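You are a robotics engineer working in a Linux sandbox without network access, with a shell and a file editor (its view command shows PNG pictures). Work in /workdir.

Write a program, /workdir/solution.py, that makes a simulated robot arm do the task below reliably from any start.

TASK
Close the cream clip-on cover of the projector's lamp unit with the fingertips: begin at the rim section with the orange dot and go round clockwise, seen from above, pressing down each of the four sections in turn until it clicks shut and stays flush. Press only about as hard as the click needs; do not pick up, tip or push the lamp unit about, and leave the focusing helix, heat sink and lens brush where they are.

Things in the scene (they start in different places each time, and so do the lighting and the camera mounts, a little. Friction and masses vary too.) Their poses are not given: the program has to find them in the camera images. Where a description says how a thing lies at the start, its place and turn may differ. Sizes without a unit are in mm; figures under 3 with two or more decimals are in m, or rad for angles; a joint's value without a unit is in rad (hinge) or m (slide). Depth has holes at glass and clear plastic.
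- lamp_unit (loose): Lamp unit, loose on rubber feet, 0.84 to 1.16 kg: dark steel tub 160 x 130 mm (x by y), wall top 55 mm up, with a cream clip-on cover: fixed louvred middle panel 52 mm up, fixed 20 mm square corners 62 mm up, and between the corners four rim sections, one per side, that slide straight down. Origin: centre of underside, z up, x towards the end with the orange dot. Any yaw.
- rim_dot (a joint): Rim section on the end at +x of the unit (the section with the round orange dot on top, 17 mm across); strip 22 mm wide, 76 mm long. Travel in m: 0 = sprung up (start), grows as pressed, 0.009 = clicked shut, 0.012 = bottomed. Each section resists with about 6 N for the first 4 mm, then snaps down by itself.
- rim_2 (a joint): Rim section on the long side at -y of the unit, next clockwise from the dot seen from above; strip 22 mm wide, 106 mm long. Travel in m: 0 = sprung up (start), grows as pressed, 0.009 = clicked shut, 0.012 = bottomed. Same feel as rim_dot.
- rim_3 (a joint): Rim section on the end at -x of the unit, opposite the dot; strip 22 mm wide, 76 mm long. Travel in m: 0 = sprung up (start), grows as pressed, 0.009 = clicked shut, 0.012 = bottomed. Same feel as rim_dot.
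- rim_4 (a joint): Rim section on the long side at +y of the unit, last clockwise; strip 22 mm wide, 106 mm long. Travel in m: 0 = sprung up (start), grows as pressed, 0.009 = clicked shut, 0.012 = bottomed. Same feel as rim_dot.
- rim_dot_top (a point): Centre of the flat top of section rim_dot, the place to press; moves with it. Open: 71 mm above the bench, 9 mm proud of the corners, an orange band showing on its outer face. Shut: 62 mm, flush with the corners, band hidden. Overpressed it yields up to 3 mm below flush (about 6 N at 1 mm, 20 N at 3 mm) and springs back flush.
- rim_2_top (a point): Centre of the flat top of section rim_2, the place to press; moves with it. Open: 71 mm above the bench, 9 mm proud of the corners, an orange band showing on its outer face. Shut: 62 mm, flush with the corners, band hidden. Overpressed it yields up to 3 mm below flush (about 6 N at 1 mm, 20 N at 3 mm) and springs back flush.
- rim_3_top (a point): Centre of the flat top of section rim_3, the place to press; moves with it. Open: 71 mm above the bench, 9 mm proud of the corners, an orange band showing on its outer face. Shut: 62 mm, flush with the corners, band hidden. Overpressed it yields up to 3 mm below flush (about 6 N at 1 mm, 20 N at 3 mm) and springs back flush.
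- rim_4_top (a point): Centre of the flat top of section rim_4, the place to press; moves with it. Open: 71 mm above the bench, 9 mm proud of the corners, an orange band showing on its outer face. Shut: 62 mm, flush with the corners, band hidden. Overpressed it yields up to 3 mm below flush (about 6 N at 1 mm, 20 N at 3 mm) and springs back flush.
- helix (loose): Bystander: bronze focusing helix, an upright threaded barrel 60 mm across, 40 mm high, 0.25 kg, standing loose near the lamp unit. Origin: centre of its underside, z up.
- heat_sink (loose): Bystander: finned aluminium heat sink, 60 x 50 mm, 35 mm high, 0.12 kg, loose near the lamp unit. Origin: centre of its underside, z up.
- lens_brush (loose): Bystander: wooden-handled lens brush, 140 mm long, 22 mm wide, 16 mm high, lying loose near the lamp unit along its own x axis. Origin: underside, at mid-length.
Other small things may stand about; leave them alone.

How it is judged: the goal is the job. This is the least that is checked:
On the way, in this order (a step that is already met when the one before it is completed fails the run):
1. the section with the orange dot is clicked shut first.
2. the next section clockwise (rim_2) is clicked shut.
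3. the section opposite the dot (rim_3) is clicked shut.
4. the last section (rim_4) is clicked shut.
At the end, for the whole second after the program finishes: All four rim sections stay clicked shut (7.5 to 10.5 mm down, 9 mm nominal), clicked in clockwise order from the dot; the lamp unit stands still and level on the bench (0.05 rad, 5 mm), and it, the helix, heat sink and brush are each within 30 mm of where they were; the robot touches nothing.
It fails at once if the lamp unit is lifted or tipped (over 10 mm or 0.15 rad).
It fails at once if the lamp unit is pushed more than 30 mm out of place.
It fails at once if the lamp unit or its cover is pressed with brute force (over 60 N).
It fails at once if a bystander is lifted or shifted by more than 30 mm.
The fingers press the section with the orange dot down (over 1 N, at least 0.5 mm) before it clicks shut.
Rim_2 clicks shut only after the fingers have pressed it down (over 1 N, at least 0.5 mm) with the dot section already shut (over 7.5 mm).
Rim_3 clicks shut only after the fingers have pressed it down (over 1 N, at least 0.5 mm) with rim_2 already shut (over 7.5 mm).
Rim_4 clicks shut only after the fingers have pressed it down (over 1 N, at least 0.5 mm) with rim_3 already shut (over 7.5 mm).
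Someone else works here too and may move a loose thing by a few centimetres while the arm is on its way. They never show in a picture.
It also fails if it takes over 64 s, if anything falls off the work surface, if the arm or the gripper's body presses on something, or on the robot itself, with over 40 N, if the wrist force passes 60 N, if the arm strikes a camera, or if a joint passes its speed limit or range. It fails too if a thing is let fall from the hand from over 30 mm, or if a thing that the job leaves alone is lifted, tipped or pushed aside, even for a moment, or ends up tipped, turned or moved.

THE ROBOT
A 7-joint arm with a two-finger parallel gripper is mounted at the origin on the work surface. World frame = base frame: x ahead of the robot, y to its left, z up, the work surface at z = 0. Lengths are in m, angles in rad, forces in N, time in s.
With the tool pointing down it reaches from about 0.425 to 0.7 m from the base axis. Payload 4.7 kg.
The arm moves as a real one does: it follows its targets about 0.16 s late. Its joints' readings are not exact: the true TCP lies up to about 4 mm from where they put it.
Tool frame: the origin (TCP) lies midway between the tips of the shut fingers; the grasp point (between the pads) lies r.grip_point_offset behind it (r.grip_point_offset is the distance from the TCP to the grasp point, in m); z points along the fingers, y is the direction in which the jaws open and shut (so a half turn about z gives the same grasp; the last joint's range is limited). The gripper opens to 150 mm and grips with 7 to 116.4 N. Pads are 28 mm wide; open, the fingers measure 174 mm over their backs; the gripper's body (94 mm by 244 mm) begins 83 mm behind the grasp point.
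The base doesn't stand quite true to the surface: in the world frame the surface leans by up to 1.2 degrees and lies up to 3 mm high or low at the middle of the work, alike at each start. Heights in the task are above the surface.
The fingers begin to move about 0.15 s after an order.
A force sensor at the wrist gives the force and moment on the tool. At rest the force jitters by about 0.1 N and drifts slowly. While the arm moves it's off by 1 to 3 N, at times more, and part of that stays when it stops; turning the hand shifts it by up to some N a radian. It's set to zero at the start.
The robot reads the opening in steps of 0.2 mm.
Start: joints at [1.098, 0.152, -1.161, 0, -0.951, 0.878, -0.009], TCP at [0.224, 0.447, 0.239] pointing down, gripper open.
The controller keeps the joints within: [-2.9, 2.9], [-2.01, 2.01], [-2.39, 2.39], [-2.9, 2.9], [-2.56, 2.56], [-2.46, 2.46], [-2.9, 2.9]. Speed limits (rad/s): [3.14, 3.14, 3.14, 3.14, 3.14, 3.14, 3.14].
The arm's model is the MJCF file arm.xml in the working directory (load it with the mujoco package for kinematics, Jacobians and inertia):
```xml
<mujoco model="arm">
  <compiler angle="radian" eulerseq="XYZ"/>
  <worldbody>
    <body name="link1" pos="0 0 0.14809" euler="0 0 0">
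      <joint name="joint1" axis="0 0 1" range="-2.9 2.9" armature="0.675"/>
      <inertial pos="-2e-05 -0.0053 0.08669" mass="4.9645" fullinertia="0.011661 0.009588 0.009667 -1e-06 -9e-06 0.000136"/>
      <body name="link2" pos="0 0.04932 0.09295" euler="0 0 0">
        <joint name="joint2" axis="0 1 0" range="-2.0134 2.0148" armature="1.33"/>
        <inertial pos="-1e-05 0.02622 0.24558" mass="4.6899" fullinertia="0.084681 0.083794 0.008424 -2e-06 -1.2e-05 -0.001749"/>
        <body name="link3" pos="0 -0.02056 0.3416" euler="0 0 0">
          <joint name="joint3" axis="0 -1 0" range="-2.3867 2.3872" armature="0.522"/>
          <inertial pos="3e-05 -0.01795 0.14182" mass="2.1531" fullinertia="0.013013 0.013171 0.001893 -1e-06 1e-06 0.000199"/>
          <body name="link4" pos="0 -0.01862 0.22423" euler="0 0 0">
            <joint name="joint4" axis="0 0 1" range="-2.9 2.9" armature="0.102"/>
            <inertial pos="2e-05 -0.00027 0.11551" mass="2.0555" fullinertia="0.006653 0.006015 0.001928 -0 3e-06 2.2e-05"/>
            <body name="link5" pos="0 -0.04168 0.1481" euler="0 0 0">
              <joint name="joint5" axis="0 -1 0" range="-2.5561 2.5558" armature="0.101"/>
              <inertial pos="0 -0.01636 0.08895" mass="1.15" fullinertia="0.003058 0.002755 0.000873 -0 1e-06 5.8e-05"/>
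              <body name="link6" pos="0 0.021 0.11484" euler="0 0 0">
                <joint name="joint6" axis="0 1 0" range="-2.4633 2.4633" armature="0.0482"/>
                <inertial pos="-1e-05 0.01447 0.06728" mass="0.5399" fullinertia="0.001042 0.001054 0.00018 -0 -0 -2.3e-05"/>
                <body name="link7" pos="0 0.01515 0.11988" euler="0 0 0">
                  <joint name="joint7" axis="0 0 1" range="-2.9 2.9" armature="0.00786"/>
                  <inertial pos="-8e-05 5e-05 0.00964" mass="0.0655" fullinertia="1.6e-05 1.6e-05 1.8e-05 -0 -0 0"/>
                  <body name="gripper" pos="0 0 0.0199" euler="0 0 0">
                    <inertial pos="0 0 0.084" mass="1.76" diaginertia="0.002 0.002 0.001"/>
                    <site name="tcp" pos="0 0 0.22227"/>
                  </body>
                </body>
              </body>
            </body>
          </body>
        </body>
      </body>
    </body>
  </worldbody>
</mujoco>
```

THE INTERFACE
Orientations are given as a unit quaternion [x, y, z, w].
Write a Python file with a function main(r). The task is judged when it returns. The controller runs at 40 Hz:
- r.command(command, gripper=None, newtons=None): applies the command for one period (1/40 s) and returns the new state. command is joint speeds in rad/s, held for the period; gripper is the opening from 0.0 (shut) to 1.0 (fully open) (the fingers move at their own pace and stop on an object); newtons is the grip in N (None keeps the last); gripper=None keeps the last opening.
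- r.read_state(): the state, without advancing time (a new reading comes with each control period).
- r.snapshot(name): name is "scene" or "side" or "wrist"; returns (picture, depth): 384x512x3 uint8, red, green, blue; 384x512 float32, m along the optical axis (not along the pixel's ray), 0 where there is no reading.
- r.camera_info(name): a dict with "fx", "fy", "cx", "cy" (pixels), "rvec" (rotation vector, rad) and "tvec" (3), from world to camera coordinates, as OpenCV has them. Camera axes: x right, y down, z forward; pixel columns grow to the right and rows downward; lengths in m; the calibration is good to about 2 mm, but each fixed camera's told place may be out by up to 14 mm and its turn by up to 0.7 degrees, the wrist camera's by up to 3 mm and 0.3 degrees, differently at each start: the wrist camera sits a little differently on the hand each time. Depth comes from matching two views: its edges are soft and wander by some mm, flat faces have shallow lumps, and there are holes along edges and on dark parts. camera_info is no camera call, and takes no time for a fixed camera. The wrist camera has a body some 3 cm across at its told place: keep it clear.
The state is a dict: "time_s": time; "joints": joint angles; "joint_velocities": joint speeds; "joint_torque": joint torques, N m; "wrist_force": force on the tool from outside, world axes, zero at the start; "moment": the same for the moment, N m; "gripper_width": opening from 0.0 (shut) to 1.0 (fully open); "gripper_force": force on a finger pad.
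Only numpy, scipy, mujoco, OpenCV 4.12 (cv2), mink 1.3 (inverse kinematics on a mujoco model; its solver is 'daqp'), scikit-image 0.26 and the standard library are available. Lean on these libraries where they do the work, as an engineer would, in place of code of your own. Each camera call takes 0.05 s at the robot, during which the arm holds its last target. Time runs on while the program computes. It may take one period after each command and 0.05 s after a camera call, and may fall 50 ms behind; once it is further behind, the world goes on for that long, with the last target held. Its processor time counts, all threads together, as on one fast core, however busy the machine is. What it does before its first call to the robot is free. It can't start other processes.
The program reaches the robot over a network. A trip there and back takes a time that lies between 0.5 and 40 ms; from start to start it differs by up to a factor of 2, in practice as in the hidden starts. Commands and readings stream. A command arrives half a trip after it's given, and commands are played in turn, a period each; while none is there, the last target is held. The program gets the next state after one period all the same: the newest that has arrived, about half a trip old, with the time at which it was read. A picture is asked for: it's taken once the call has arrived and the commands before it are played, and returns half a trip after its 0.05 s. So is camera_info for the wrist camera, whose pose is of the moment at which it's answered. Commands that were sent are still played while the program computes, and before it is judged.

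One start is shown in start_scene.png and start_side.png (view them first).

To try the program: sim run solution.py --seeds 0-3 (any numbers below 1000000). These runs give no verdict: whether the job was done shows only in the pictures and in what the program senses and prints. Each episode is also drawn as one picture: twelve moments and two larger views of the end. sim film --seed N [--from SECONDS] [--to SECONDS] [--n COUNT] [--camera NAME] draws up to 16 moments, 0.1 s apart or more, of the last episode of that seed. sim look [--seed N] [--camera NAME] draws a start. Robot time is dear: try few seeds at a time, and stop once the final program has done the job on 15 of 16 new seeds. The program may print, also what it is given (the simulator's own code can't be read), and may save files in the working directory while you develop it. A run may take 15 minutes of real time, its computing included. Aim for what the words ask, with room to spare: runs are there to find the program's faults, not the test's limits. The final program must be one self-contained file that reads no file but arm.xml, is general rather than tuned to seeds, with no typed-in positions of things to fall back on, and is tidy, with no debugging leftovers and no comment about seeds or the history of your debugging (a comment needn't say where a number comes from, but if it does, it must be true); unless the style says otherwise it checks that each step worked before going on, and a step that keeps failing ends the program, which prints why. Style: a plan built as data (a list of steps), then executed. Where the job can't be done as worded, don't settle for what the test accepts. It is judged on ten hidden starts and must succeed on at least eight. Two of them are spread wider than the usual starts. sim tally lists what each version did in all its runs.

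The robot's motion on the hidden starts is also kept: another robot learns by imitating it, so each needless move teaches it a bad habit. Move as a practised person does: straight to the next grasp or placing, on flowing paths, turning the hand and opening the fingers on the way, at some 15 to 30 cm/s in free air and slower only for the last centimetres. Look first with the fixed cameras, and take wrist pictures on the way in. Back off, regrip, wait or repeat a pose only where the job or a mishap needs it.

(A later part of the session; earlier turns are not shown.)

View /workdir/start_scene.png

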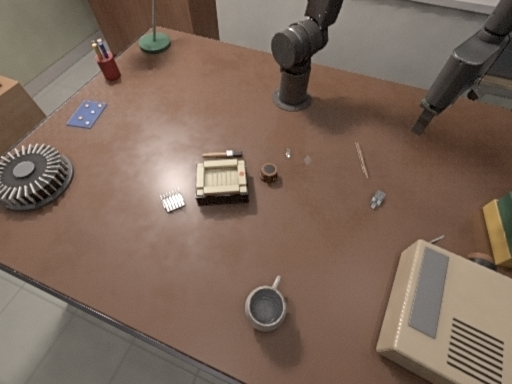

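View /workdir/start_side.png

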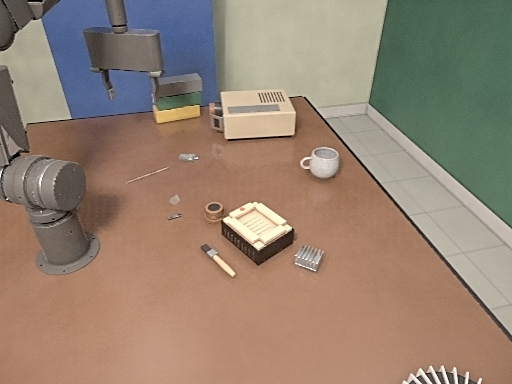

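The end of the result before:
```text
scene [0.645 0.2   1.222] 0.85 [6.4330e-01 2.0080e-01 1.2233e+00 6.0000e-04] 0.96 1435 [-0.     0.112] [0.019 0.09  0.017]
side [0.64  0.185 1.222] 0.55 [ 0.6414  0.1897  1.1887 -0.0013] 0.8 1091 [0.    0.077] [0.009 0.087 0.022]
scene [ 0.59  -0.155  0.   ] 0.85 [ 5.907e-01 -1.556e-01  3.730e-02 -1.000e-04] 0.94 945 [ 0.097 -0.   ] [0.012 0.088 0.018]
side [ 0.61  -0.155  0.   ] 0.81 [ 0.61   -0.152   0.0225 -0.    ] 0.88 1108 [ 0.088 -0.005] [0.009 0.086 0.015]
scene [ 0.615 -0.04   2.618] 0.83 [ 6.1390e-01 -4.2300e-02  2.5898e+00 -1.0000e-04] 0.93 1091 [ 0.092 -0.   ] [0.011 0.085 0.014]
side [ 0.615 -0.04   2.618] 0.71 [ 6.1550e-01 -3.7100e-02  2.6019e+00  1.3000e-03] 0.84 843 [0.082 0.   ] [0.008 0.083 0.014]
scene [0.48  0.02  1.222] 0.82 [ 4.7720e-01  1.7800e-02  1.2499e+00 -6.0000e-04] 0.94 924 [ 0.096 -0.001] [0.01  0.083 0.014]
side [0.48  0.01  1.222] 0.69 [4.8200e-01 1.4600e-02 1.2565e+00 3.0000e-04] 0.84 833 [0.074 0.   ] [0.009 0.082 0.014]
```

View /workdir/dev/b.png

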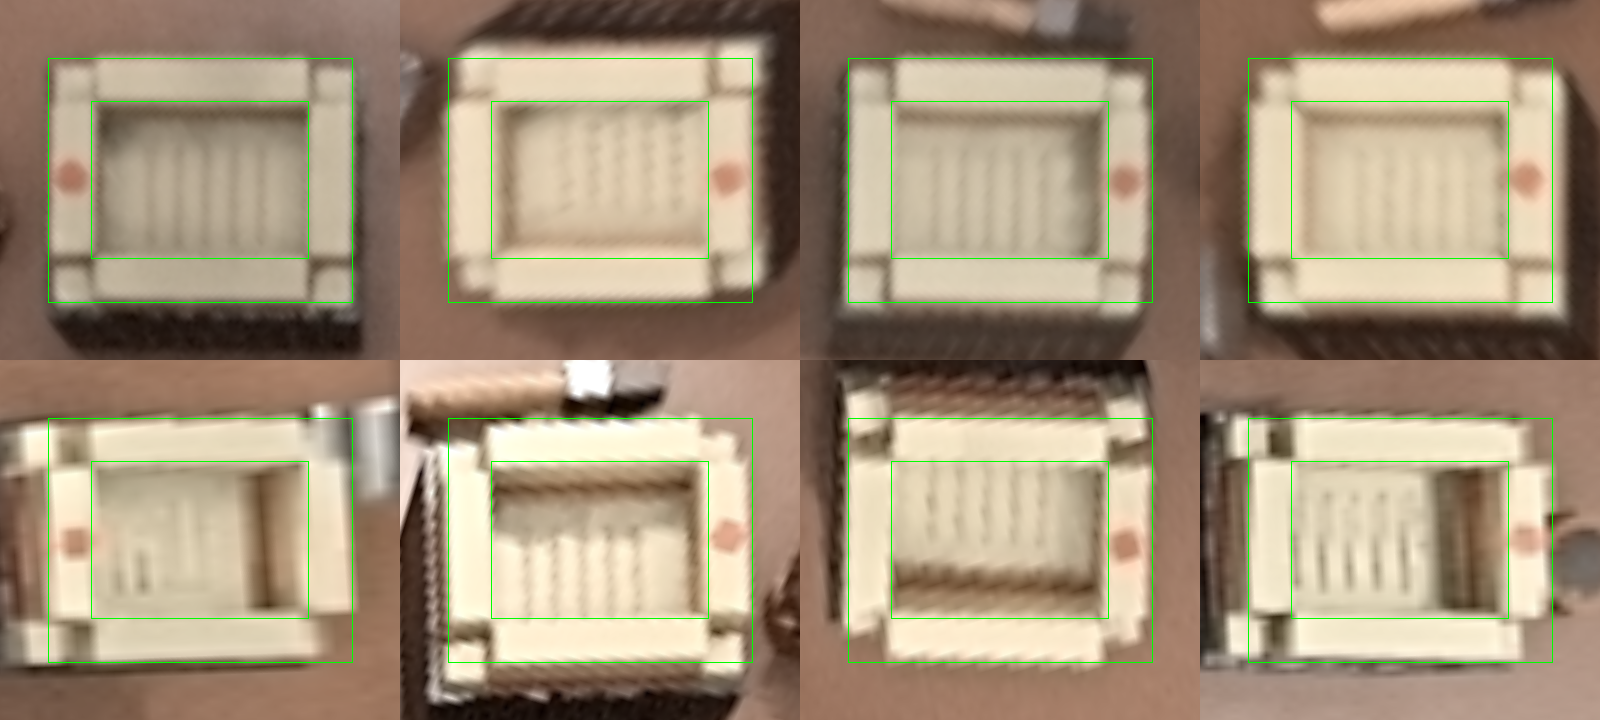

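```bash
cd /workdir; cat dev/perc.py > exp.py; cat >> exp.py <<'E'
import mujoco,pickle,time
from scipy.spatial.transform import Rotation as Rot
DT=.025
m=mujoco.MjModel.from_xml_path('arm.xml');D=mujoco.MjData(m)
def fk(q):
    D.qpos[:]=q;mujoco.mj_kinematics(m,D);return D.site_xpos[0].copy(),D.site_xmat[0].reshape(3,3).copy()
def ik(q,p,R,q0):
    q=q.copy()
    for _ in range(2):
        pp,RR=fk(q);mujoco.mj_comPos(m,D);J=np.zeros((6,7));mujoco.mj_jacSite(m,D,J[:3],J[3:],0)
        e=np.r_[p-pp,Rot.from_matrix(R@RR.T).as_rotvec()];Ji=J.T@np.linalg.inv(J@J.T+1e-5*np.eye(6))
        q+=Ji@e
    return q
def down(y):
    c,s=np.cos(y),np.sin(y);return np.array([[c,s,0],[s,-c,0],[0,0,-1]])
wrap=lambda a:(a+np.pi)%(2*np.pi)-np.pi
def main(r):
    L=[];S=[]
    st=r.read_state();L.append((st,st['joints'],'init'));q=st['joints'].copy();q0=q.copy()
    def snap(n):
        a=r.read_state();sh=r.snapshot(n);b=r.read_state();S.append(dict(n=n,shot=sh,a=a,b=b,i=len(L)));return sh
    infos={n:r.camera_info(n) for n in ('scene','side')}
    V=View(snap('scene'),infos['scene']);snap('side');infos['wrist']=r.camera_info('wrist');infos['ws']=r.read_state()
    V.fit_bench(np.array([.55,0]),.4);p,sc=search(V,np.array([.5,0]),.5,np.arange(0,np.pi,np.pi/18));x,_,_=refine(V,p,[OPEN]*4)
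    a,b=dot(V,x);x[2]+=np.pi*(b>a);print(x)
    def go(p,R,tag):
        nonlocal q,st
        qn=ik(q,p,R,q0);st=r.command((qn-q)/DT,gripper=0.);q=qn;L.append((st,q.copy(),tag))
    offs=np.array([[.065,0],[0,-.05],[-.065,0],[0,.05]])
    p0,R0=fk(q);y0=np.arctan2(R0[1,0],R0[0,0])
    nat=y0+np.arctan2(x[1],x[0])-np.arctan2(p0[1],p0[0])
    y1=nat+min((wrap(x[2]+k*np.pi/2-nat) for k in (0,1,-1)),key=abs)
    g=V.world(x[:2]+rot2(x[2])@offs[0],OPEN)+[0,0,.045]
    N=110
    for i in range(1,N+1):
        u=i/N;s=u*u*(3-2*u);c=np.r_[g[:2],.22]
        go((1-s)**2*p0+2*s*(1-s)*c+s*s*g,down(y0+(y1-y0)*s) if i>10 else (Rot.from_rotvec(Rot.from_matrix(down(y0+(y1-y0)*s)@R0.T).as_rotvec()*i/10)*Rot.from_matrix(R0)).as_matrix(),'app')
        if i in(45,60,75,90,105):snap('wrist')
    R=down(y1)
    for i in range(30):go(g,R,'hold')
    sh=snap('wrist');W=View(sh,r.camera_info('wrist'),stride=3);S[-1]['info']=W.info;snap('scene')
    W.fit_bench(x[:2],.3);p,sc=search(W,x[:2],.07,x[2]+np.arange(-4,5)*.1);x,inl,_=refine(W,p,[OPEN]*4);print(x,sc,inl)
    cur=g;off=fk(q)[0]-fk(st['joints'])[0];print('off',off)
    def line(b,T,tag):
        nonlocal cur
        n=int(T/DT)
        for i in range(1,n+1):u=i/n;go(cur+(b-cur)*u*u*(3-2*u),R,tag)
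        cur=b
    for k,v in enumerate([.008,.015,.025,.015]):
        top=W.world(x[:2]+rot2(x[2])@offs[k],OPEN+x[3]);print('top',top);top=top+off
        line(top+[0,0,.015],.8,'over')
        F=[]
        while cur[2]>top[2]-.011:
            cur=cur-[0,0,v*DT];go(cur,R,'press%d'%k);F.append(st['wrist_force'][2])
            if len(F)>12 and F[-1]-F[11]>14:break
        for i in range(10):go(cur,R,'dwell')
        snap('wrist');line(top+[0,0,.018],.5,'up')
    line(cur+[0,0,.1],.8,'out')
    for i in range(15):go(cur,R,'hold')
    for n in('wrist','scene','side'):snap(n)
    pickle.dump(dict(L=L,S=S,infos=infos,x=x),open('dev/e_%d.pkl'%time.time_ns(),'wb'))
E
sim run exp.py --seeds 4-5; ls dev pics
```

```text
seed 4: ran (21.46 s, 0.18 s of it while the program computed)
  peaks (forces smoothed over 0.04 s; joint_speed as a share of its limit): {'wrist_N': 15.85, 'joint_speed': 0.3}
  printed:
    [5.01358561e-01 4.15895626e-03 3.62576678e+00 9.95948008e-04]
    [ 5.06362703e-01  2.92147761e-03  3.60423168e+00 -2.46993918e-04] 0.6794650560828301 0.9928644240570846
    off [-0.00652145  0.00501222 -0.00859653]
    top [ 0.44987053 -0.02710903  0.06636475]
    top [0.48572202 0.04664509 0.0665797 ]
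    top [0.56620464 0.03091143 0.0644468 ]
    top [ 0.53035315 -0.04284269  0.06423184]
seed 5: ran (21.68 s, 0.14 s of it while the program computed)
  peaks (forces smoothed over 0.04 s; joint_speed as a share of its limit): {'wrist_N': 15.92, 'joint_speed': 0.21}
  printed:
    [5.68302574e-01 1.23757314e-01 1.11349949e+00 5.88151669e-04]
    [5.65731132e-01 1.27364828e-01 1.07080386e+00 2.75213828e-04] 0.22379206212251945 0.9674556213017751
    off [-0.00776521  0.00359833 -0.01022909]
    top [0.5984081  0.18353343 0.06567692]
    top [0.61112518 0.10251938 0.06441229]
    top [0.53608364 0.06944722 0.06560165]
    top [0.52336656 0.15046127 0.06686629]
seed 4 drawn, picture: /workdir/pics/film_6_4.png
seed 5 drawn, picture: /workdir/pics/film_6_5.png
2 run
dev:
a.png
b.png
e_1799219675793203079.pkl
e_1799219678669982198.pkl
p_1799219502897266895.pkl
p_1799219502909954004.pkl
p_1799219502914557630.pkl
p_1799219502961492651.pkl
perc.py
t1.py
v.py
v2.py

pics:
film_6_4.png
film_6_5.png
```

```bash
cd /workdir; python -c "import matplotlib; print(matplotlib.__version__)"; cat > dev/t2.py <<'E'
import pickle,glob,sys
sys.path.insert(0,'.')
from exp import *
np.set_printoptions(suppress=True,linewidth=200)
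rows=[]
for f in sorted(glob.glob('dev/e_*.pkl')):
    d=pickle.load(open(f,'rb'))
    ims=[s['shot'][0] for s in d['S'] if s['n']=='wrist']+[d['S'][-2]['shot'][0]]
    rows+=[np.hstack(ims[i:i+4]) for i in (0,4,8)]
    for s in d['S']:print(s['n'],s['a']['time_s'],s['b']['time_s'],d['L'][min(s['i'],len(d['L'])-1)][0]['time_s'])
cv2.imwrite('dev/a.png',cv2.resize(np.vstack(rows)[...,::-1],None,fx=.8,fy=.8))
d=pickle.load(open(sorted(glob.glob('dev/e_*.pkl'))[0],'rb'))
for i,(st,q,tag) in enumerate(d['L']):
    if i<150 and i%5: continue
    if i>=150 and (i%2 or i>520):continue
    p=fk(st['joints'])[0];c=fk(q)[0]
    print(i,tag,round(st['time_s'],3),(c*1e3).round(1),(p*1e3).round(1),st['wrist_force'].round(1),round(st['gripper_width'],2))
E
python dev/t2.py
```

View /workdir/dev/a.png

View /workdir/pics/film_6_4.png

```text
scene 0.0 0.0667 0.325
side 0.0667 0.1417 0.325
wrist 1.425 1.5 1.525
wrist 1.875 1.95 1.975
wrist 2.325 2.4 2.425
wrist 2.775 2.85 2.875
wrist 3.225 3.3 3.325
wrist 4.175 4.2583 4.3833
scene 4.2833 4.3583 4.3833
wrist 8.6583 8.7417 8.7667
wrist 12.0417 12.125 12.15
wrist 14.725 14.8083 14.8333
wrist 18.1083 18.1917 18.2167
wrist 19.8667 19.95 19.8667
scene 19.95 20.025 19.8667
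side 20.025 20.1 19.8667
scene 0.0 0.075 0.3667
side 0.075 0.1583 0.3667
wrist 1.4667 1.5583 1.5833
wrist 1.9333 2.025 2.05
wrist 2.4 2.5 2.525
wrist 2.875 2.9667 2.9917
wrist 3.3417 3.4417 3.4667
wrist 4.3167 4.4083 4.5667
scene 4.45 4.5417 4.5667
wrist 8.8417 8.9333 8.9583
wrist 12.2333 12.3333 12.3583
wrist 14.9333 15.025 15.05
wrist 18.325 18.4167 18.4417
wrist 20.0917 20.1917 20.0917
scene 20.1917 20.275 20.0917
side 20.275 20.3667 20.0917
0 init 0.0 [217.3 445.  229.5] [217.3 445.  229.5] [0. 0. 0.] 1.0
5 app 0.425 [220.1 439.3 229.4] [217.4 445.5 229.9] [-0.3  1.   1.4] 1.0
10 app 0.55 [227.8 423.3 229. ] [219.6 444.4 232.9] [-1.9  2.3  2.3] 0.94
15 app 0.675 [239.9 398.3 228.3] [228.5 433.3 235.9] [-0.3  1.8  3.8] 0.77
20 app 0.8 [255.3 366.3 227.2] [239.6 411.9 236.4] [0.4 1.8 4.1] 0.59
25 app 0.925 [273.4 329.  225.5] [254.2 382.9 235.7] [0.3 3.  1.9] 0.4
30 app 1.05 [293.  288.4 223.1] [271.5 347.7 234.3] [0.2 3.2 3.5] 0.22
35 app 1.175 [313.4 246.1 220. ] [290.8 308.2 232.4] [-0.5  2.7  2.8] 0.04
40 app 1.3 [333.8 203.9 215.9] [310.  265.4 229.6] [0.2 2.2 2.8] 0.0
45 app 1.425 [353.5 163.2 211. ] [328.8 221.9 225.8] [1.4 0.3 2.2] 0.0
50 app 1.625 [371.8 125.2 205.1] [357.5 159.8 219.6] [ 0.2 -1.2  2.9] 0.0
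55 app 1.75 [388.4  90.9 198.3] [366.3 137.5 216.2] [0.5 0.4 1.8] 0.0
60 app 1.875 [402.8  61.  190.7] [383.1 101.1 211.2] [1.  1.7 1.8] 0.0
65 app 2.075 [415.   35.8 182.4] [402.8  54.7 201.9] [ 1.1 -0.1  4.5] 0.0
70 app 2.2 [424.8  15.5 173.7] [409.9  43.  194.8] [-0.8  5.5  2.9] 0.0
75 app 2.325 [432.3  -0.1 164.8] [419.8  18.5 186.1] [-0.8 -0.1  2.5] 0.0
80 app 2.525 [437.8 -11.4 155.9] [432.1  -5.5 175. ] [-0.9  0.4  3.6] 0.0
85 app 2.65 [441.4 -18.9 147.5] [439.6  -9.7 168.7] [-0.5 -0.9  3.2] 0.0
90 app 2.775 [443.6 -23.5 139.8] [445.9 -18.4 161. ] [-0.4  0.7  3.2] 0.0
95 app 2.975 [444.8 -25.9 133.2] [449.  -29.  149.7] [-0.3  1.8  2.6] 0.0
100 app 3.1 [445.2 -26.8 128.1] [450.6 -31.  144.6] [-0.5  1.3  2.7] 0.0
105 app 3.225 [445.4 -27.1 124.8] [451.2 -31.8 139. ] [0.7 1.5 2.5] 0.0
110 app 3.425 [445.4 -27.1 123.6] [451.7 -31.8 133.9] [0.8 0.9 2.5] 0.0
115 hold 3.55 [445.4 -27.1 123.6] [451.9 -31.  132.7] [-0.   1.3  2.5] 0.0
120 hold 3.675 [445.4 -27.1 123.6] [452.1 -29.5 132.4] [-0.1  1.7  2.3] 0.0
125 hold 3.8 [445.4 -27.1 123.6] [452.  -30.6 132.3] [-0.2  1.5  2.7] 0.0
130 hold 3.925 [445.4 -27.1 123.6] [452.  -31.4 132.3] [-0.1  1.6  2.5] 0.0
135 hold 4.05 [445.4 -27.1 123.6] [451.9 -31.9 132.2] [-0.   1.3  2.5] 0.0
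140 hold 4.175 [445.4 -27.1 123.6] [451.9 -32.1 132.2] [-0.2  1.2  2.7] 0.0
145 over 4.483 [445.2 -26.8 120.3] [451.9 -32.2 132.2] [-0.1  1.2  2.7] 0.0
150 over 4.608 [444.9 -25.9 111.8] [452.2 -32.2 130.3] [0.4 1.3 3.3] 0.0
152 over 4.658 [444.7 -25.5 107.5] [452.2 -32.2 128.2] [0.8 1.5 3. ] 0.0
154 over 4.708 [444.5 -25.1 103. ] [452.  -32.2 125.4] [0.3 1.2 3.1] 0.0
156 over 4.758 [444.4 -24.6  98.2] [451.8 -32.2 121.9] [0.3 0.7 3.6] 0.0
158 over 4.808 [444.2 -24.1  93.5] [451.6 -32.1 117.9] [0.1 0.1 3.6] 0.0
160 over 4.858 [444.  -23.7  88.9] [451.5 -31.7 113.6] [0.5 1.9 4. ] 0.0
162 over 4.908 [443.8 -23.3  84.6] [451.3 -31.2 109.1] [0.1 1.1 2.4] 0.0
164 over 4.958 [443.7 -22.9  80.7] [451.2 -30.5 104.4] [-0.7  1.2  2.7] 0.0
166 over 5.008 [443.5 -22.6  77.5] [451.1 -29.9  99.9] [-0.5  1.6  2.3] 0.0
168 over 5.058 [443.4 -22.3  75. ] [450.9 -29.3  95.6] [-0.4  2.1  1.9] 0.0
170 over 5.108 [443.4 -22.2  73.3] [450.8 -28.7  91.6] [-0.3  1.6  1.7] 0.0
172 over 5.158 [443.3 -22.1  72.8] [450.7 -28.2  88.2] [0.1 1.6 2. ] 0.0
174 press0 5.208 [443.3 -22.1  72.4] [450.7 -27.8  85.4] [0.3 1.3 1.9] 0.0
176 press0 5.258 [443.3 -22.1  72. ] [450.6 -27.5  83.5] [0.1 0.9 2.3] 0.0
178 press0 5.308 [443.3 -22.1  71.6] [450.7 -27.3  82.3] [-0.1  1.3  2.5] 0.0
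180 press0 5.358 [443.3 -22.1  71.2] [450.9 -27.2  81.5] [-0.4  1.7  2.5] 0.0
182 press0 5.408 [443.3 -22.1  70.8] [451.1 -27.1  81. ] [-0.   1.5  2.6] 0.0
184 press0 5.458 [443.3 -22.1  70.4] [451.1 -27.1  80.5] [-0.1  1.3  2.7] 0.0
186 press0 5.508 [443.3 -22.1  70. ] [451.1 -27.1  80. ] [0.  1.4 2.9] 0.0
188 press0 5.558 [443.3 -22.1  69.6] [451.1 -27.1  79.6] [-0.   1.5  2.6] 0.0
190 press0 5.608 [443.3 -22.1  69.2] [451.1 -27.1  79.2] [0.  1.4 2.7] 0.0
192 press0 5.658 [443.3 -22.1  68.8] [451.  -27.1  78.7] [-0.2  1.7  2.5] 0.0
194 press0 5.708 [443.3 -22.1  68.4] [451.  -27.1  78.3] [0.  1.3 3. ] 0.0
196 press0 5.758 [443.3 -22.1  68. ] [451.  -27.1  77.9] [-0.1  1.5  2.8] 0.0
198 press0 5.808 [443.3 -22.1  67.6] [451.  -27.1  77.5] [0.  1.4 2.8] 0.0
200 press0 5.858 [443.3 -22.1  67.2] [451.  -27.1  77. ] [-0.2  1.1  2.6] 0.0
202 press0 5.908 [443.3 -22.1  66.8] [451.  -27.1  76.6] [-0.4  1.3  2.8] 0.0
204 press0 5.958 [443.3 -22.1  66.4] [451.  -27.1  76.2] [-0.3  1.3  2.8] 0.0
206 press0 6.008 [443.3 -22.1  66. ] [451.  -27.1  75.8] [-0.1  1.   2.5] 0.0
208 press0 6.058 [443.3 -22.1  65.6] [451.  -27.1  75.4] [0.2 1.5 2.4] 0.0
210 press0 6.108 [443.3 -22.1  65.2] [451.  -27.1  75. ] [-0.1  1.2  2.5] 0.0
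212 press0 6.158 [443.3 -22.1  64.8] [451.  -27.1  74.6] [0.  1.1 2.2] 0.0
214 press0 6.208 [443.3 -22.1  64.4] [451.  -27.1  74.2] [0.2 1.4 2.6] 0.0
216 press0 6.258 [443.3 -22.1  64. ] [451.1 -27.1  73.8] [-0.   1.2  2.9] 0.0
218 press0 6.308 [443.3 -22.1  63.6] [451.1 -27.1  73.4] [-0.2  0.9  2.8] 0.0
220 press0 6.358 [443.3 -22.1  63.2] [451.1 -27.1  73. ] [-0.5  0.8  2.9] 0.0
222 press0 6.408 [443.3 -22.1  62.8] [451.  -27.1  72.6] [0.2 0.9 2.9] 0.0
224 press0 6.458 [443.3 -22.1  62.4] [451.1 -27.1  72.2] [-0.4  1.   2.7] 0.0
226 press0 6.508 [443.3 -22.1  62. ] [451.1 -27.1  71.8] [-0.   1.2  2.7] 0.0
228 press0 6.558 [443.3 -22.1  61.6] [451.1 -27.1  71.4] [-0.1  1.3  3. ] 0.0
230 press0 6.608 [443.3 -22.1  61.2] [451.1 -27.1  71. ] [-0.2  1.2  3.1] 0.0
232 press0 6.658 [443.3 -22.1  60.8] [451.1 -27.1  70.6] [-0.3  1.   2.9] 0.0
234 press0 6.708 [443.3 -22.1  60.4] [451.1 -27.1  70.2] [-0.   0.9  2.8] 0.0
236 press0 6.758 [443.3 -22.1  60. ] [451.1 -27.1  69.8] [0.1 1.4 2.6] 0.0
238 press0 6.808 [443.3 -22.1  59.6] [451.1 -27.1  69.4] [-0.2  1.4  2.6] 0.0
240 press0 6.858 [443.3 -22.1  59.2] [451.1 -27.1  69. ] [-0.   1.2  2.8] 0.0
242 press0 6.908 [443.3 -22.1  58.8] [451.1 -27.1  68.6] [0.2 1.4 2.7] 0.0
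244 press0 6.958 [443.3 -22.1  58.4] [451.1 -27.1  68.2] [0.1 1.  3. ] 0.0
246 press0 7.008 [443.3 -22.1  58. ] [451.1 -27.1  67.8] [0.2 1.1 2.8] 0.0
248 press0 7.058 [443.3 -22.1  57.6] [451.2 -27.1  67.5] [-0.4  1.2  5.2] 0.0
250 press0 7.108 [443.3 -22.1  57.2] [451.2 -27.1  67.4] [-1.   1.1  6.2] 0.0
252 press0 7.158 [443.3 -22.1  56.8] [451.2 -27.1  67.1] [-0.9  1.2  7.5] 0.0
254 press0 7.208 [443.3 -22.1  56.4] [451.2 -27.1  66.9] [-1.2  1.1  8.3] 0.0
256 press0 7.258 [443.3 -22.1  56. ] [451.1 -27.1  66.6] [-1.3  1.5  9.3] 0.0
258 press0 7.308 [443.3 -22.1  55.6] [451.1 -27.1  66.4] [-1.1  1.4 10. ] 0.0
260 press0 7.358 [443.3 -22.1  55.2] [451.1 -27.1  66.1] [-1.6  1.5 10.4] 0.0
262 press0 7.408 [443.3 -22.1  54.8] [451.1 -27.1  65.8] [-1.8  1.5 10.7] 0.0
264 press0 7.458 [443.3 -22.1  54.4] [451.1 -27.1  65.4] [-2.   1.6 11.2] 0.0
266 press0 7.508 [443.3 -22.1  54. ] [451.1 -27.1  65. ] [-2.1  1.6 11. ] 0.0
268 press0 7.558 [443.3 -22.1  53.6] [451.1 -27.1  64.6] [-2.1  1.6 11.1] 0.0
270 press0 7.608 [443.3 -22.1  53.2] [451.1 -27.1  64.2] [-2.1  1.7 10.5] 0.0
272 press0 7.658 [443.3 -22.1  52.8] [451.1 -27.   63.7] [-1.8  1.8  9.7] 0.0
274 press0 7.708 [443.3 -22.1  52.4] [451.  -27.   63.1] [-1.3  1.4  8.6] 0.0
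276 press0 7.758 [443.3 -22.1  52. ] [451.  -27.   62.5] [-0.8  1.4  6.4] 0.0
278 press0 7.808 [443.3 -22.1  51.6] [451.  -27.   61.8] [-0.4  1.4  4.3] 0.0
280 press0 7.858 [443.3 -22.1  51.2] [451.  -27.   61.1] [-0.1  1.7  3.1] 0.0
282 press0 7.908 [443.3 -22.1  50.8] [451.2 -27.1  60.5] [0.1 1.7 2.5] 0.0
284 press0 7.958 [443.3 -22.1  50.4] [451.4 -27.1  60.1] [-0.2  1.9  2.8] 0.0
286 press0 8.008 [443.3 -22.1  50. ] [451.4 -27.1  59.7] [-0.   1.6  2.8] 0.0
288 press0 8.058 [443.3 -22.1  49.6] [451.3 -27.1  59.3] [0.2 1.5 2.6] 0.0
290 press0 8.108 [443.3 -22.1  49.2] [451.3 -27.1  58.9] [-0.3  1.3  2.6] 0.0
292 press0 8.158 [443.3 -22.1  48.8] [451.3 -27.1  58.5] [0.1 1.2 3.1] 0.0
294 press0 8.208 [443.3 -22.1  48.4] [451.3 -27.1  58.2] [-0.2  1.5  4.2] 0.0
296 press0 8.258 [443.3 -22.1  48. ] [451.3 -27.   58. ] [-0.4  0.8  5.6] 0.0
298 press0 8.308 [443.3 -22.1  47.6] [451.3 -27.   57.7] [-0.8  0.3  6.8] 0.0
300 press0 8.358 [443.3 -22.1  47.2] [451.4 -27.   57.5] [-1.3  0.7  7.8] 0.0
302 press0 8.408 [443.3 -22.1  46.8] [451.3 -27.   57.3] [-1.7  0.4  9. ] 0.0
304 dwell 8.458 [443.3 -22.1  46.8] [451.4 -27.   57.1] [-2.1  0.4 10.2] 0.0
306 dwell 8.508 [443.3 -22.1  46.8] [451.4 -27.   56.9] [-2.1  0.6 11.1] 0.0
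308 dwell 8.558 [443.3 -22.1  46.8] [451.4 -27.   56.7] [-2.2  0.4 11.8] 0.0
310 dwell 8.608 [443.3 -22.1  46.8] [451.3 -27.   56.6] [-2.2  0.3 12.3] 0.0
312 dwell 8.658 [443.3 -22.1  46.8] [451.4 -27.   56.6] [-2.3  0.2 12.6] 0.0
314 up 8.792 [443.3 -22.1  47.6] [451.4 -27.   56.6] [-2.4  0.2 12.6] 0.0
316 up 8.842 [443.3 -22.1  49.8] [451.4 -27.   56.6] [-2.4  0.2 12.6] 0.0
318 up 8.892 [443.3 -22.1  53. ] [451.4 -27.   56.6] [-2.7  0.2 12.7] 0.0
320 up 8.942 [443.3 -22.1  57. ] [451.4 -27.   56.6] [-2.5  0.4 12.4] 0.0
322 up 8.992 [443.3 -22.1  61.3] [451.4 -27.   56.6] [-2.4  0.3 12.6] 0.0
324 up 9.042 [443.3 -22.1  65.6] [451.3 -27.   56.7] [-0.3 -0.  10. ] 0.0
326 up 9.092 [443.3 -22.1  69.5] [451.3 -27.   58. ] [ 1.  -0.   3.1] 0.0
328 up 9.142 [443.3 -22.1  72.8] [449.7 -26.7  60.2] [0.9 1.2 2.2] 0.0
330 up 9.192 [443.3 -22.1  75. ] [447.3 -26.7  64.2] [-3.2  1.1  2.2] 0.0
332 up 9.242 [443.3 -22.1  75.8] [448.  -26.6  69.1] [0.4 0.8 2.3] 0.0
334 over 9.292 [443.8 -21.3  75.7] [449.5 -26.8  74. ] [0.7 0.8 3.5] 0.0
336 over 9.342 [444.9 -18.9  75.6] [450.4 -26.8  77.9] [0.3 1.4 4.2] 0.0
338 over 9.392 [446.7 -15.3  75.5] [450.7 -26.8  80.2] [-0.   0.6  3.5] 0.0
340 over 9.442 [449.  -10.6  75.3] [451.  -26.2  81.5] [-0.1  1.1  3.1] 0.0
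342 over 9.492 [451.7  -5.   75.1] [451.7 -24.9  82.6] [-0.5  1.   2.1] 0.0
344 over 9.542 [454.7   1.2  74.9] [453.3 -23.1  84.3] [-1.3  0.4  4.1] 0.0
346 over 9.592 [457.9   7.9  74.6] [455.7 -20.4  85.4] [-0.1  0.4  4.2] 0.0
348 over 9.642 [461.3  14.8  74.4] [457.1 -17.   85.2] [-0.4 -1.2  3.9] 0.0
350 over 9.692 [464.6  21.7  74.1] [459.5 -10.6  84.6] [-0.9 -1.5  3. ] 0.0
352 over 9.742 [467.9  28.3  73.9] [463.1  -2.4  84.2] [-0.1 -0.1  3.6] 0.0
354 over 9.792 [470.9  34.6  73.6] [466.8   5.6  83.9] [0.2 0.8 3.4] 0.0
356 over 9.842 [473.6  40.1  73.4] [470.3  13.7  83.5] [-0.   0.9  3.3] 0.0
358 over 9.892 [475.9  44.9  73.2] [473.5  21.9  83.1] [-1.2 -0.3  3.3] 0.0
360 over 9.942 [477.7  48.5  73.1] [476.5  30.3  82.7] [0.7 0.4 3. ] 0.0
362 over 9.992 [478.8  50.8  73. ] [479.3  36.9  82.4] [-0.6  3.5  3.3] 0.0
364 over 10.042 [479.2  51.7  73. ] [481.9  40.6  82.1] [-1.   0.8  1.9] 0.0
366 press1 10.092 [479.2  51.7  72.2] [483.8  44.7  81.9] [-0.4  2.2  2.1] 0.0
368 press1 10.142 [479.2  51.7  71.5] [485.3  47.   81.8] [0.2 2.5 3. ] 0.0
370 press1 10.192 [479.2  51.7  70.7] [486.2  48.1  81.6] [0.  1.8 3. ] 0.0
372 press1 10.242 [479.2  51.7  70. ] [486.7  48.7  81.1] [0.1 2.1 2.5] 0.0
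374 press1 10.292 [479.2  51.7  69.2] [486.7  48.6  80.5] [-0.6  1.   2.8] 0.0
376 press1 10.342 [479.2  51.7  68.5] [486.8  48.6  80.1] [-0.5  0.9  2.4] 0.0
378 press1 10.392 [479.2  51.7  67.7] [487.1  48.7  79.8] [-0.2  1.1  2.6] 0.0
380 press1 10.442 [479.2  51.7  67. ] [487.3  48.7  79.6] [-0.5  1.   2.8] 0.0
382 press1 10.492 [479.2  51.7  66.2] [487.5  48.7  79.3] [-1.   0.8  2.9] 0.0
384 press1 10.542 [479.2  51.7  65.5] [488.4  48.8  79. ] [-0.6  1.   2.6] 0.0
386 press1 10.592 [479.2  51.7  64.7] [489.4  48.9  78.8] [-0.4  1.2  2.5] 0.0
388 press1 10.642 [479.2  51.7  64. ] [490.3  48.9  78.6] [-0.2  0.9  3. ] 0.0
390 press1 10.692 [479.2  51.7  63.2] [490.6  49.   77.8] [0.  1.1 3.2] 0.0
392 press1 10.742 [479.2  51.7  62.5] [489.9  48.9  76.5] [-0.4  0.5  2.4] 0.0
394 press1 10.792 [479.2  51.7  61.7] [489.2  48.9  75.1] [-0.2  0.9  2.2] 0.0
396 press1 10.842 [479.2  51.7  61. ] [488.7  48.8  73.9] [-0.2  0.8  2.6] 0.0
398 press1 10.892 [479.2  51.7  60.2] [488.5  48.8  72.8] [-0.4  1.5  3. ] 0.0
400 press1 10.942 [479.2  51.7  59.5] [488.3  48.8  71.7] [0.1 1.6 2.7] 0.0
402 press1 10.992 [479.2  51.7  58.7] [488.1  48.8  70.8] [0.  1.7 2.7] 0.0
404 press1 11.042 [479.2  51.7  58. ] [487.9  48.8  69.8] [-0.3  1.5  2.9] 0.0
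406 press1 11.092 [479.2  51.7  57.2] [487.9  48.7  69. ] [0.  1.1 3. ] 0.0
408 press1 11.142 [479.2  51.7  56.5] [487.8  48.7  68.1] [0.  1.2 2.9] 0.0
410 press1 11.192 [479.2  51.7  55.7] [487.8  48.7  67.6] [-0.7  1.3  6.5] 0.0
412 press1 11.242 [479.2  51.7  55. ] [487.8  48.8  67.3] [-1.8  1.4  8.6] 0.0
414 press1 11.292 [479.2  51.7  54.2] [487.8  48.8  66.8] [-1.8  1.5 10.3] 0.0
416 press1 11.342 [479.2  51.7  53.5] [487.8  48.8  66.3] [-2.5  1.4 11.7] 0.0
418 press1 11.392 [479.2  51.7  52.7] [487.8  48.8  65.8] [-2.8  1.6 12.6] 0.0
420 press1 11.442 [479.2  51.7  52. ] [487.7  48.8  65.2] [-2.7  1.7 13.5] 0.0
422 press1 11.492 [479.2  51.7  51.2] [487.7  48.8  64.5] [-2.4  1.5 13.3] 0.0
424 press1 11.542 [479.2  51.7  50.5] [487.7  48.8  63.8] [-2.8  1.8 12.3] 0.0
426 press1 11.592 [479.2  51.7  49.7] [487.7  48.8  62.8] [-2.4  1.5 10.8] 0.0
428 press1 11.642 [479.2  51.7  49. ] [487.6  48.8  61.7] [-1.2  1.5  7.5] 0.0
430 press1 11.692 [479.2  51.7  48.2] [487.6  48.8  60.4] [-0.9  1.8  5. ] 0.0
432 press1 11.742 [479.2  51.7  47.5] [487.6  48.8  59.3] [-0.6  2.1  4.2] 0.0
434 press1 11.792 [479.2  51.7  46.7] [487.6  48.8  58.5] [-0.8  1.9  5.6] 0.0
436 dwell 11.842 [479.2  51.7  46.7] [487.6  48.8  57.9] [-1.4  1.9  7.7] 0.0
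438 dwell 11.892 [479.2  51.7  46.7] [487.6  48.9  57.5] [-2.1  2.  10. ] 0.0
440 dwell 11.942 [479.2  51.7  46.7] [487.6  48.9  57.2] [-2.   2.  11.3] 0.0
442 dwell 11.992 [479.2  51.7  46.7] [487.7  48.9  57.1] [-2.4  2.2 11.8] 0.0
444 dwell 12.042 [479.2  51.7  46.7] [487.6  48.9  57. ] [-2.5  2.1 11.9] 0.0
446 up 12.175 [479.2  51.7  47.6] [487.6  48.9  57. ] [-2.6  2.3 12.4] 0.0
448 up 12.225 [479.2  51.7  49.8] [487.6  48.9  56.9] [-2.6  2.2 12.3] 0.0
450 up 12.275 [479.2  51.7  53.1] [487.6  48.9  56.9] [-2.5  2.2 12.3] 0.0
452 up 12.325 [479.2  51.7  57. ] [487.6  48.9  57. ] [-2.5  2.2 12.4] 0.0
454 up 12.375 [479.2  51.7  61.4] [487.6  48.9  56.9] [-2.6  2.2 12.3] 0.0
456 up 12.425 [479.2  51.7  65.7] [487.6  48.9  57. ] [-0.4  2.4  9.8] 0.0
458 up 12.475 [479.2  51.7  69.7] [487.6  48.8  58.1] [0.7 1.9 3.1] 0.0
460 up 12.525 [479.2  51.7  72.9] [486.3  48.5  60.2] [0.4 0.5 1. ] 0.0
462 up 12.575 [479.2  51.7  75.2] [484.   48.1  64. ] [-2.4  1.4  2.4] 0.0
464 up 12.625 [479.2  51.7  76. ] [484.3  47.9  69. ] [-0.9  1.2  3. ] 0.0
466 over 12.675 [480.1  51.5  75.9] [485.8  48.1  74. ] [0.6 2.1 3.4] 0.0
468 over 12.725 [482.7  51.   75.8] [486.8  48.1  78.1] [-0.   1.7  3.6] 0.0
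470 over 12.775 [486.6  50.2  75.5] [487.3  48.2  80.6] [-0.4  1.3  3.5] 0.0
472 over 12.825 [491.8  49.2  75.2] [488.1  47.9  82.1] [-0.1  1.6  1.5] 0.0
474 over 12.875 [497.9  48.   74.8] [489.7  47.4  84.3] [-2.3  1.4  3.7] 0.0
476 over 12.925 [504.7  46.7  74.4] [493.5  46.7  85.9] [0.  1.4 4.2] 0.0
478 over 12.975 [511.9  45.3  73.9] [497.   45.7  85.8] [-1.6  1.5  3.7] 0.0
480 over 13.025 [519.4  43.8  73.4] [502.2  44.5  85.1] [-1.2  1.5  2.9] 0.0
482 over 13.075 [526.9  42.3  72.9] [508.4  43.2  84.6] [-0.2  1.6  2.4] 0.0
484 over 13.125 [534.2  40.9  72.5] [515.2  41.8  84.3] [-0.5  1.2  1.9] 0.0
486 over 13.175 [541.   39.6  72. ] [522.4  40.4  83.9] [0.4 1.7 1.9] 0.0
488 over 13.225 [547.1  38.4  71.7] [529.6  38.8  83.4] [-0.2  1.2  1.8] 0.0
490 over 13.275 [552.3  37.4  71.3] [536.7  37.4  83. ] [-0.3  1.9  2.9] 0.0
492 over 13.325 [556.2  36.6  71.1] [543.5  35.9  82.5] [-0.9  1.7  3.5] 0.0
494 over 13.375 [558.8  36.1  70.9] [549.8  34.6  82.1] [-0.2  1.9  3.3] 0.0
496 over 13.425 [559.7  35.9  70.9] [555.2  33.4  81.7] [1.1 1.9 2.7] 0.0
498 press2 13.475 [559.7  35.9  69.6] [559.6  32.5  81.4] [0.8 1.  2.9] 0.0
500 press2 13.525 [559.7  35.9  68.4] [563.   31.8  81.1] [0.5 0.9 3.1] 0.0
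502 press2 13.575 [559.7  35.9  67.1] [565.   31.5  80.6] [0.3 1.4 2.8] 0.0
504 press2 13.625 [559.7  35.9  65.9] [566.1  31.4  79.8] [0.  1.8 2.7] 0.0
506 press2 13.675 [559.7  35.9  64.6] [566.4  31.3  78.7] [-0.3  1.9  2.9] 0.0
508 press2 13.725 [559.7  35.9  63.4] [566.4  31.3  77.6] [-0.5  1.2  2.4] 0.0
510 press2 13.775 [559.7  35.9  62.1] [566.7  31.3  76.9] [-0.5  1.2  2.4] 0.0
512 press2 13.825 [559.7  35.9  60.9] [567.2  31.4  76.4] [-0.4  0.9  2.9] 0.0
514 press2 13.875 [559.7  35.9  59.6] [568.2  31.4  75.8] [-0.5  1.3  2.2] 0.0
516 press2 13.925 [559.7  35.9  58.4] [569.5  31.5  75.4] [-0.1  1.2  2.8] 0.0
518 press2 13.975 [559.7  35.9  57.1] [570.8  31.5  74.8] [0.3 1.7 3.7] 0.0
520 press2 14.025 [559.7  35.9  55.9] [570.9  31.6  73.4] [-0.3  1.3  3.7] 0.0
Traceback (most recent call last):
  File "<string>", line 1, in <module>
    import matplotlib; print(matplotlib.__version__)
    ^^^^^^^^^^^^^^^^^
ModuleNotFoundError: No module named 'matplotlib'
```

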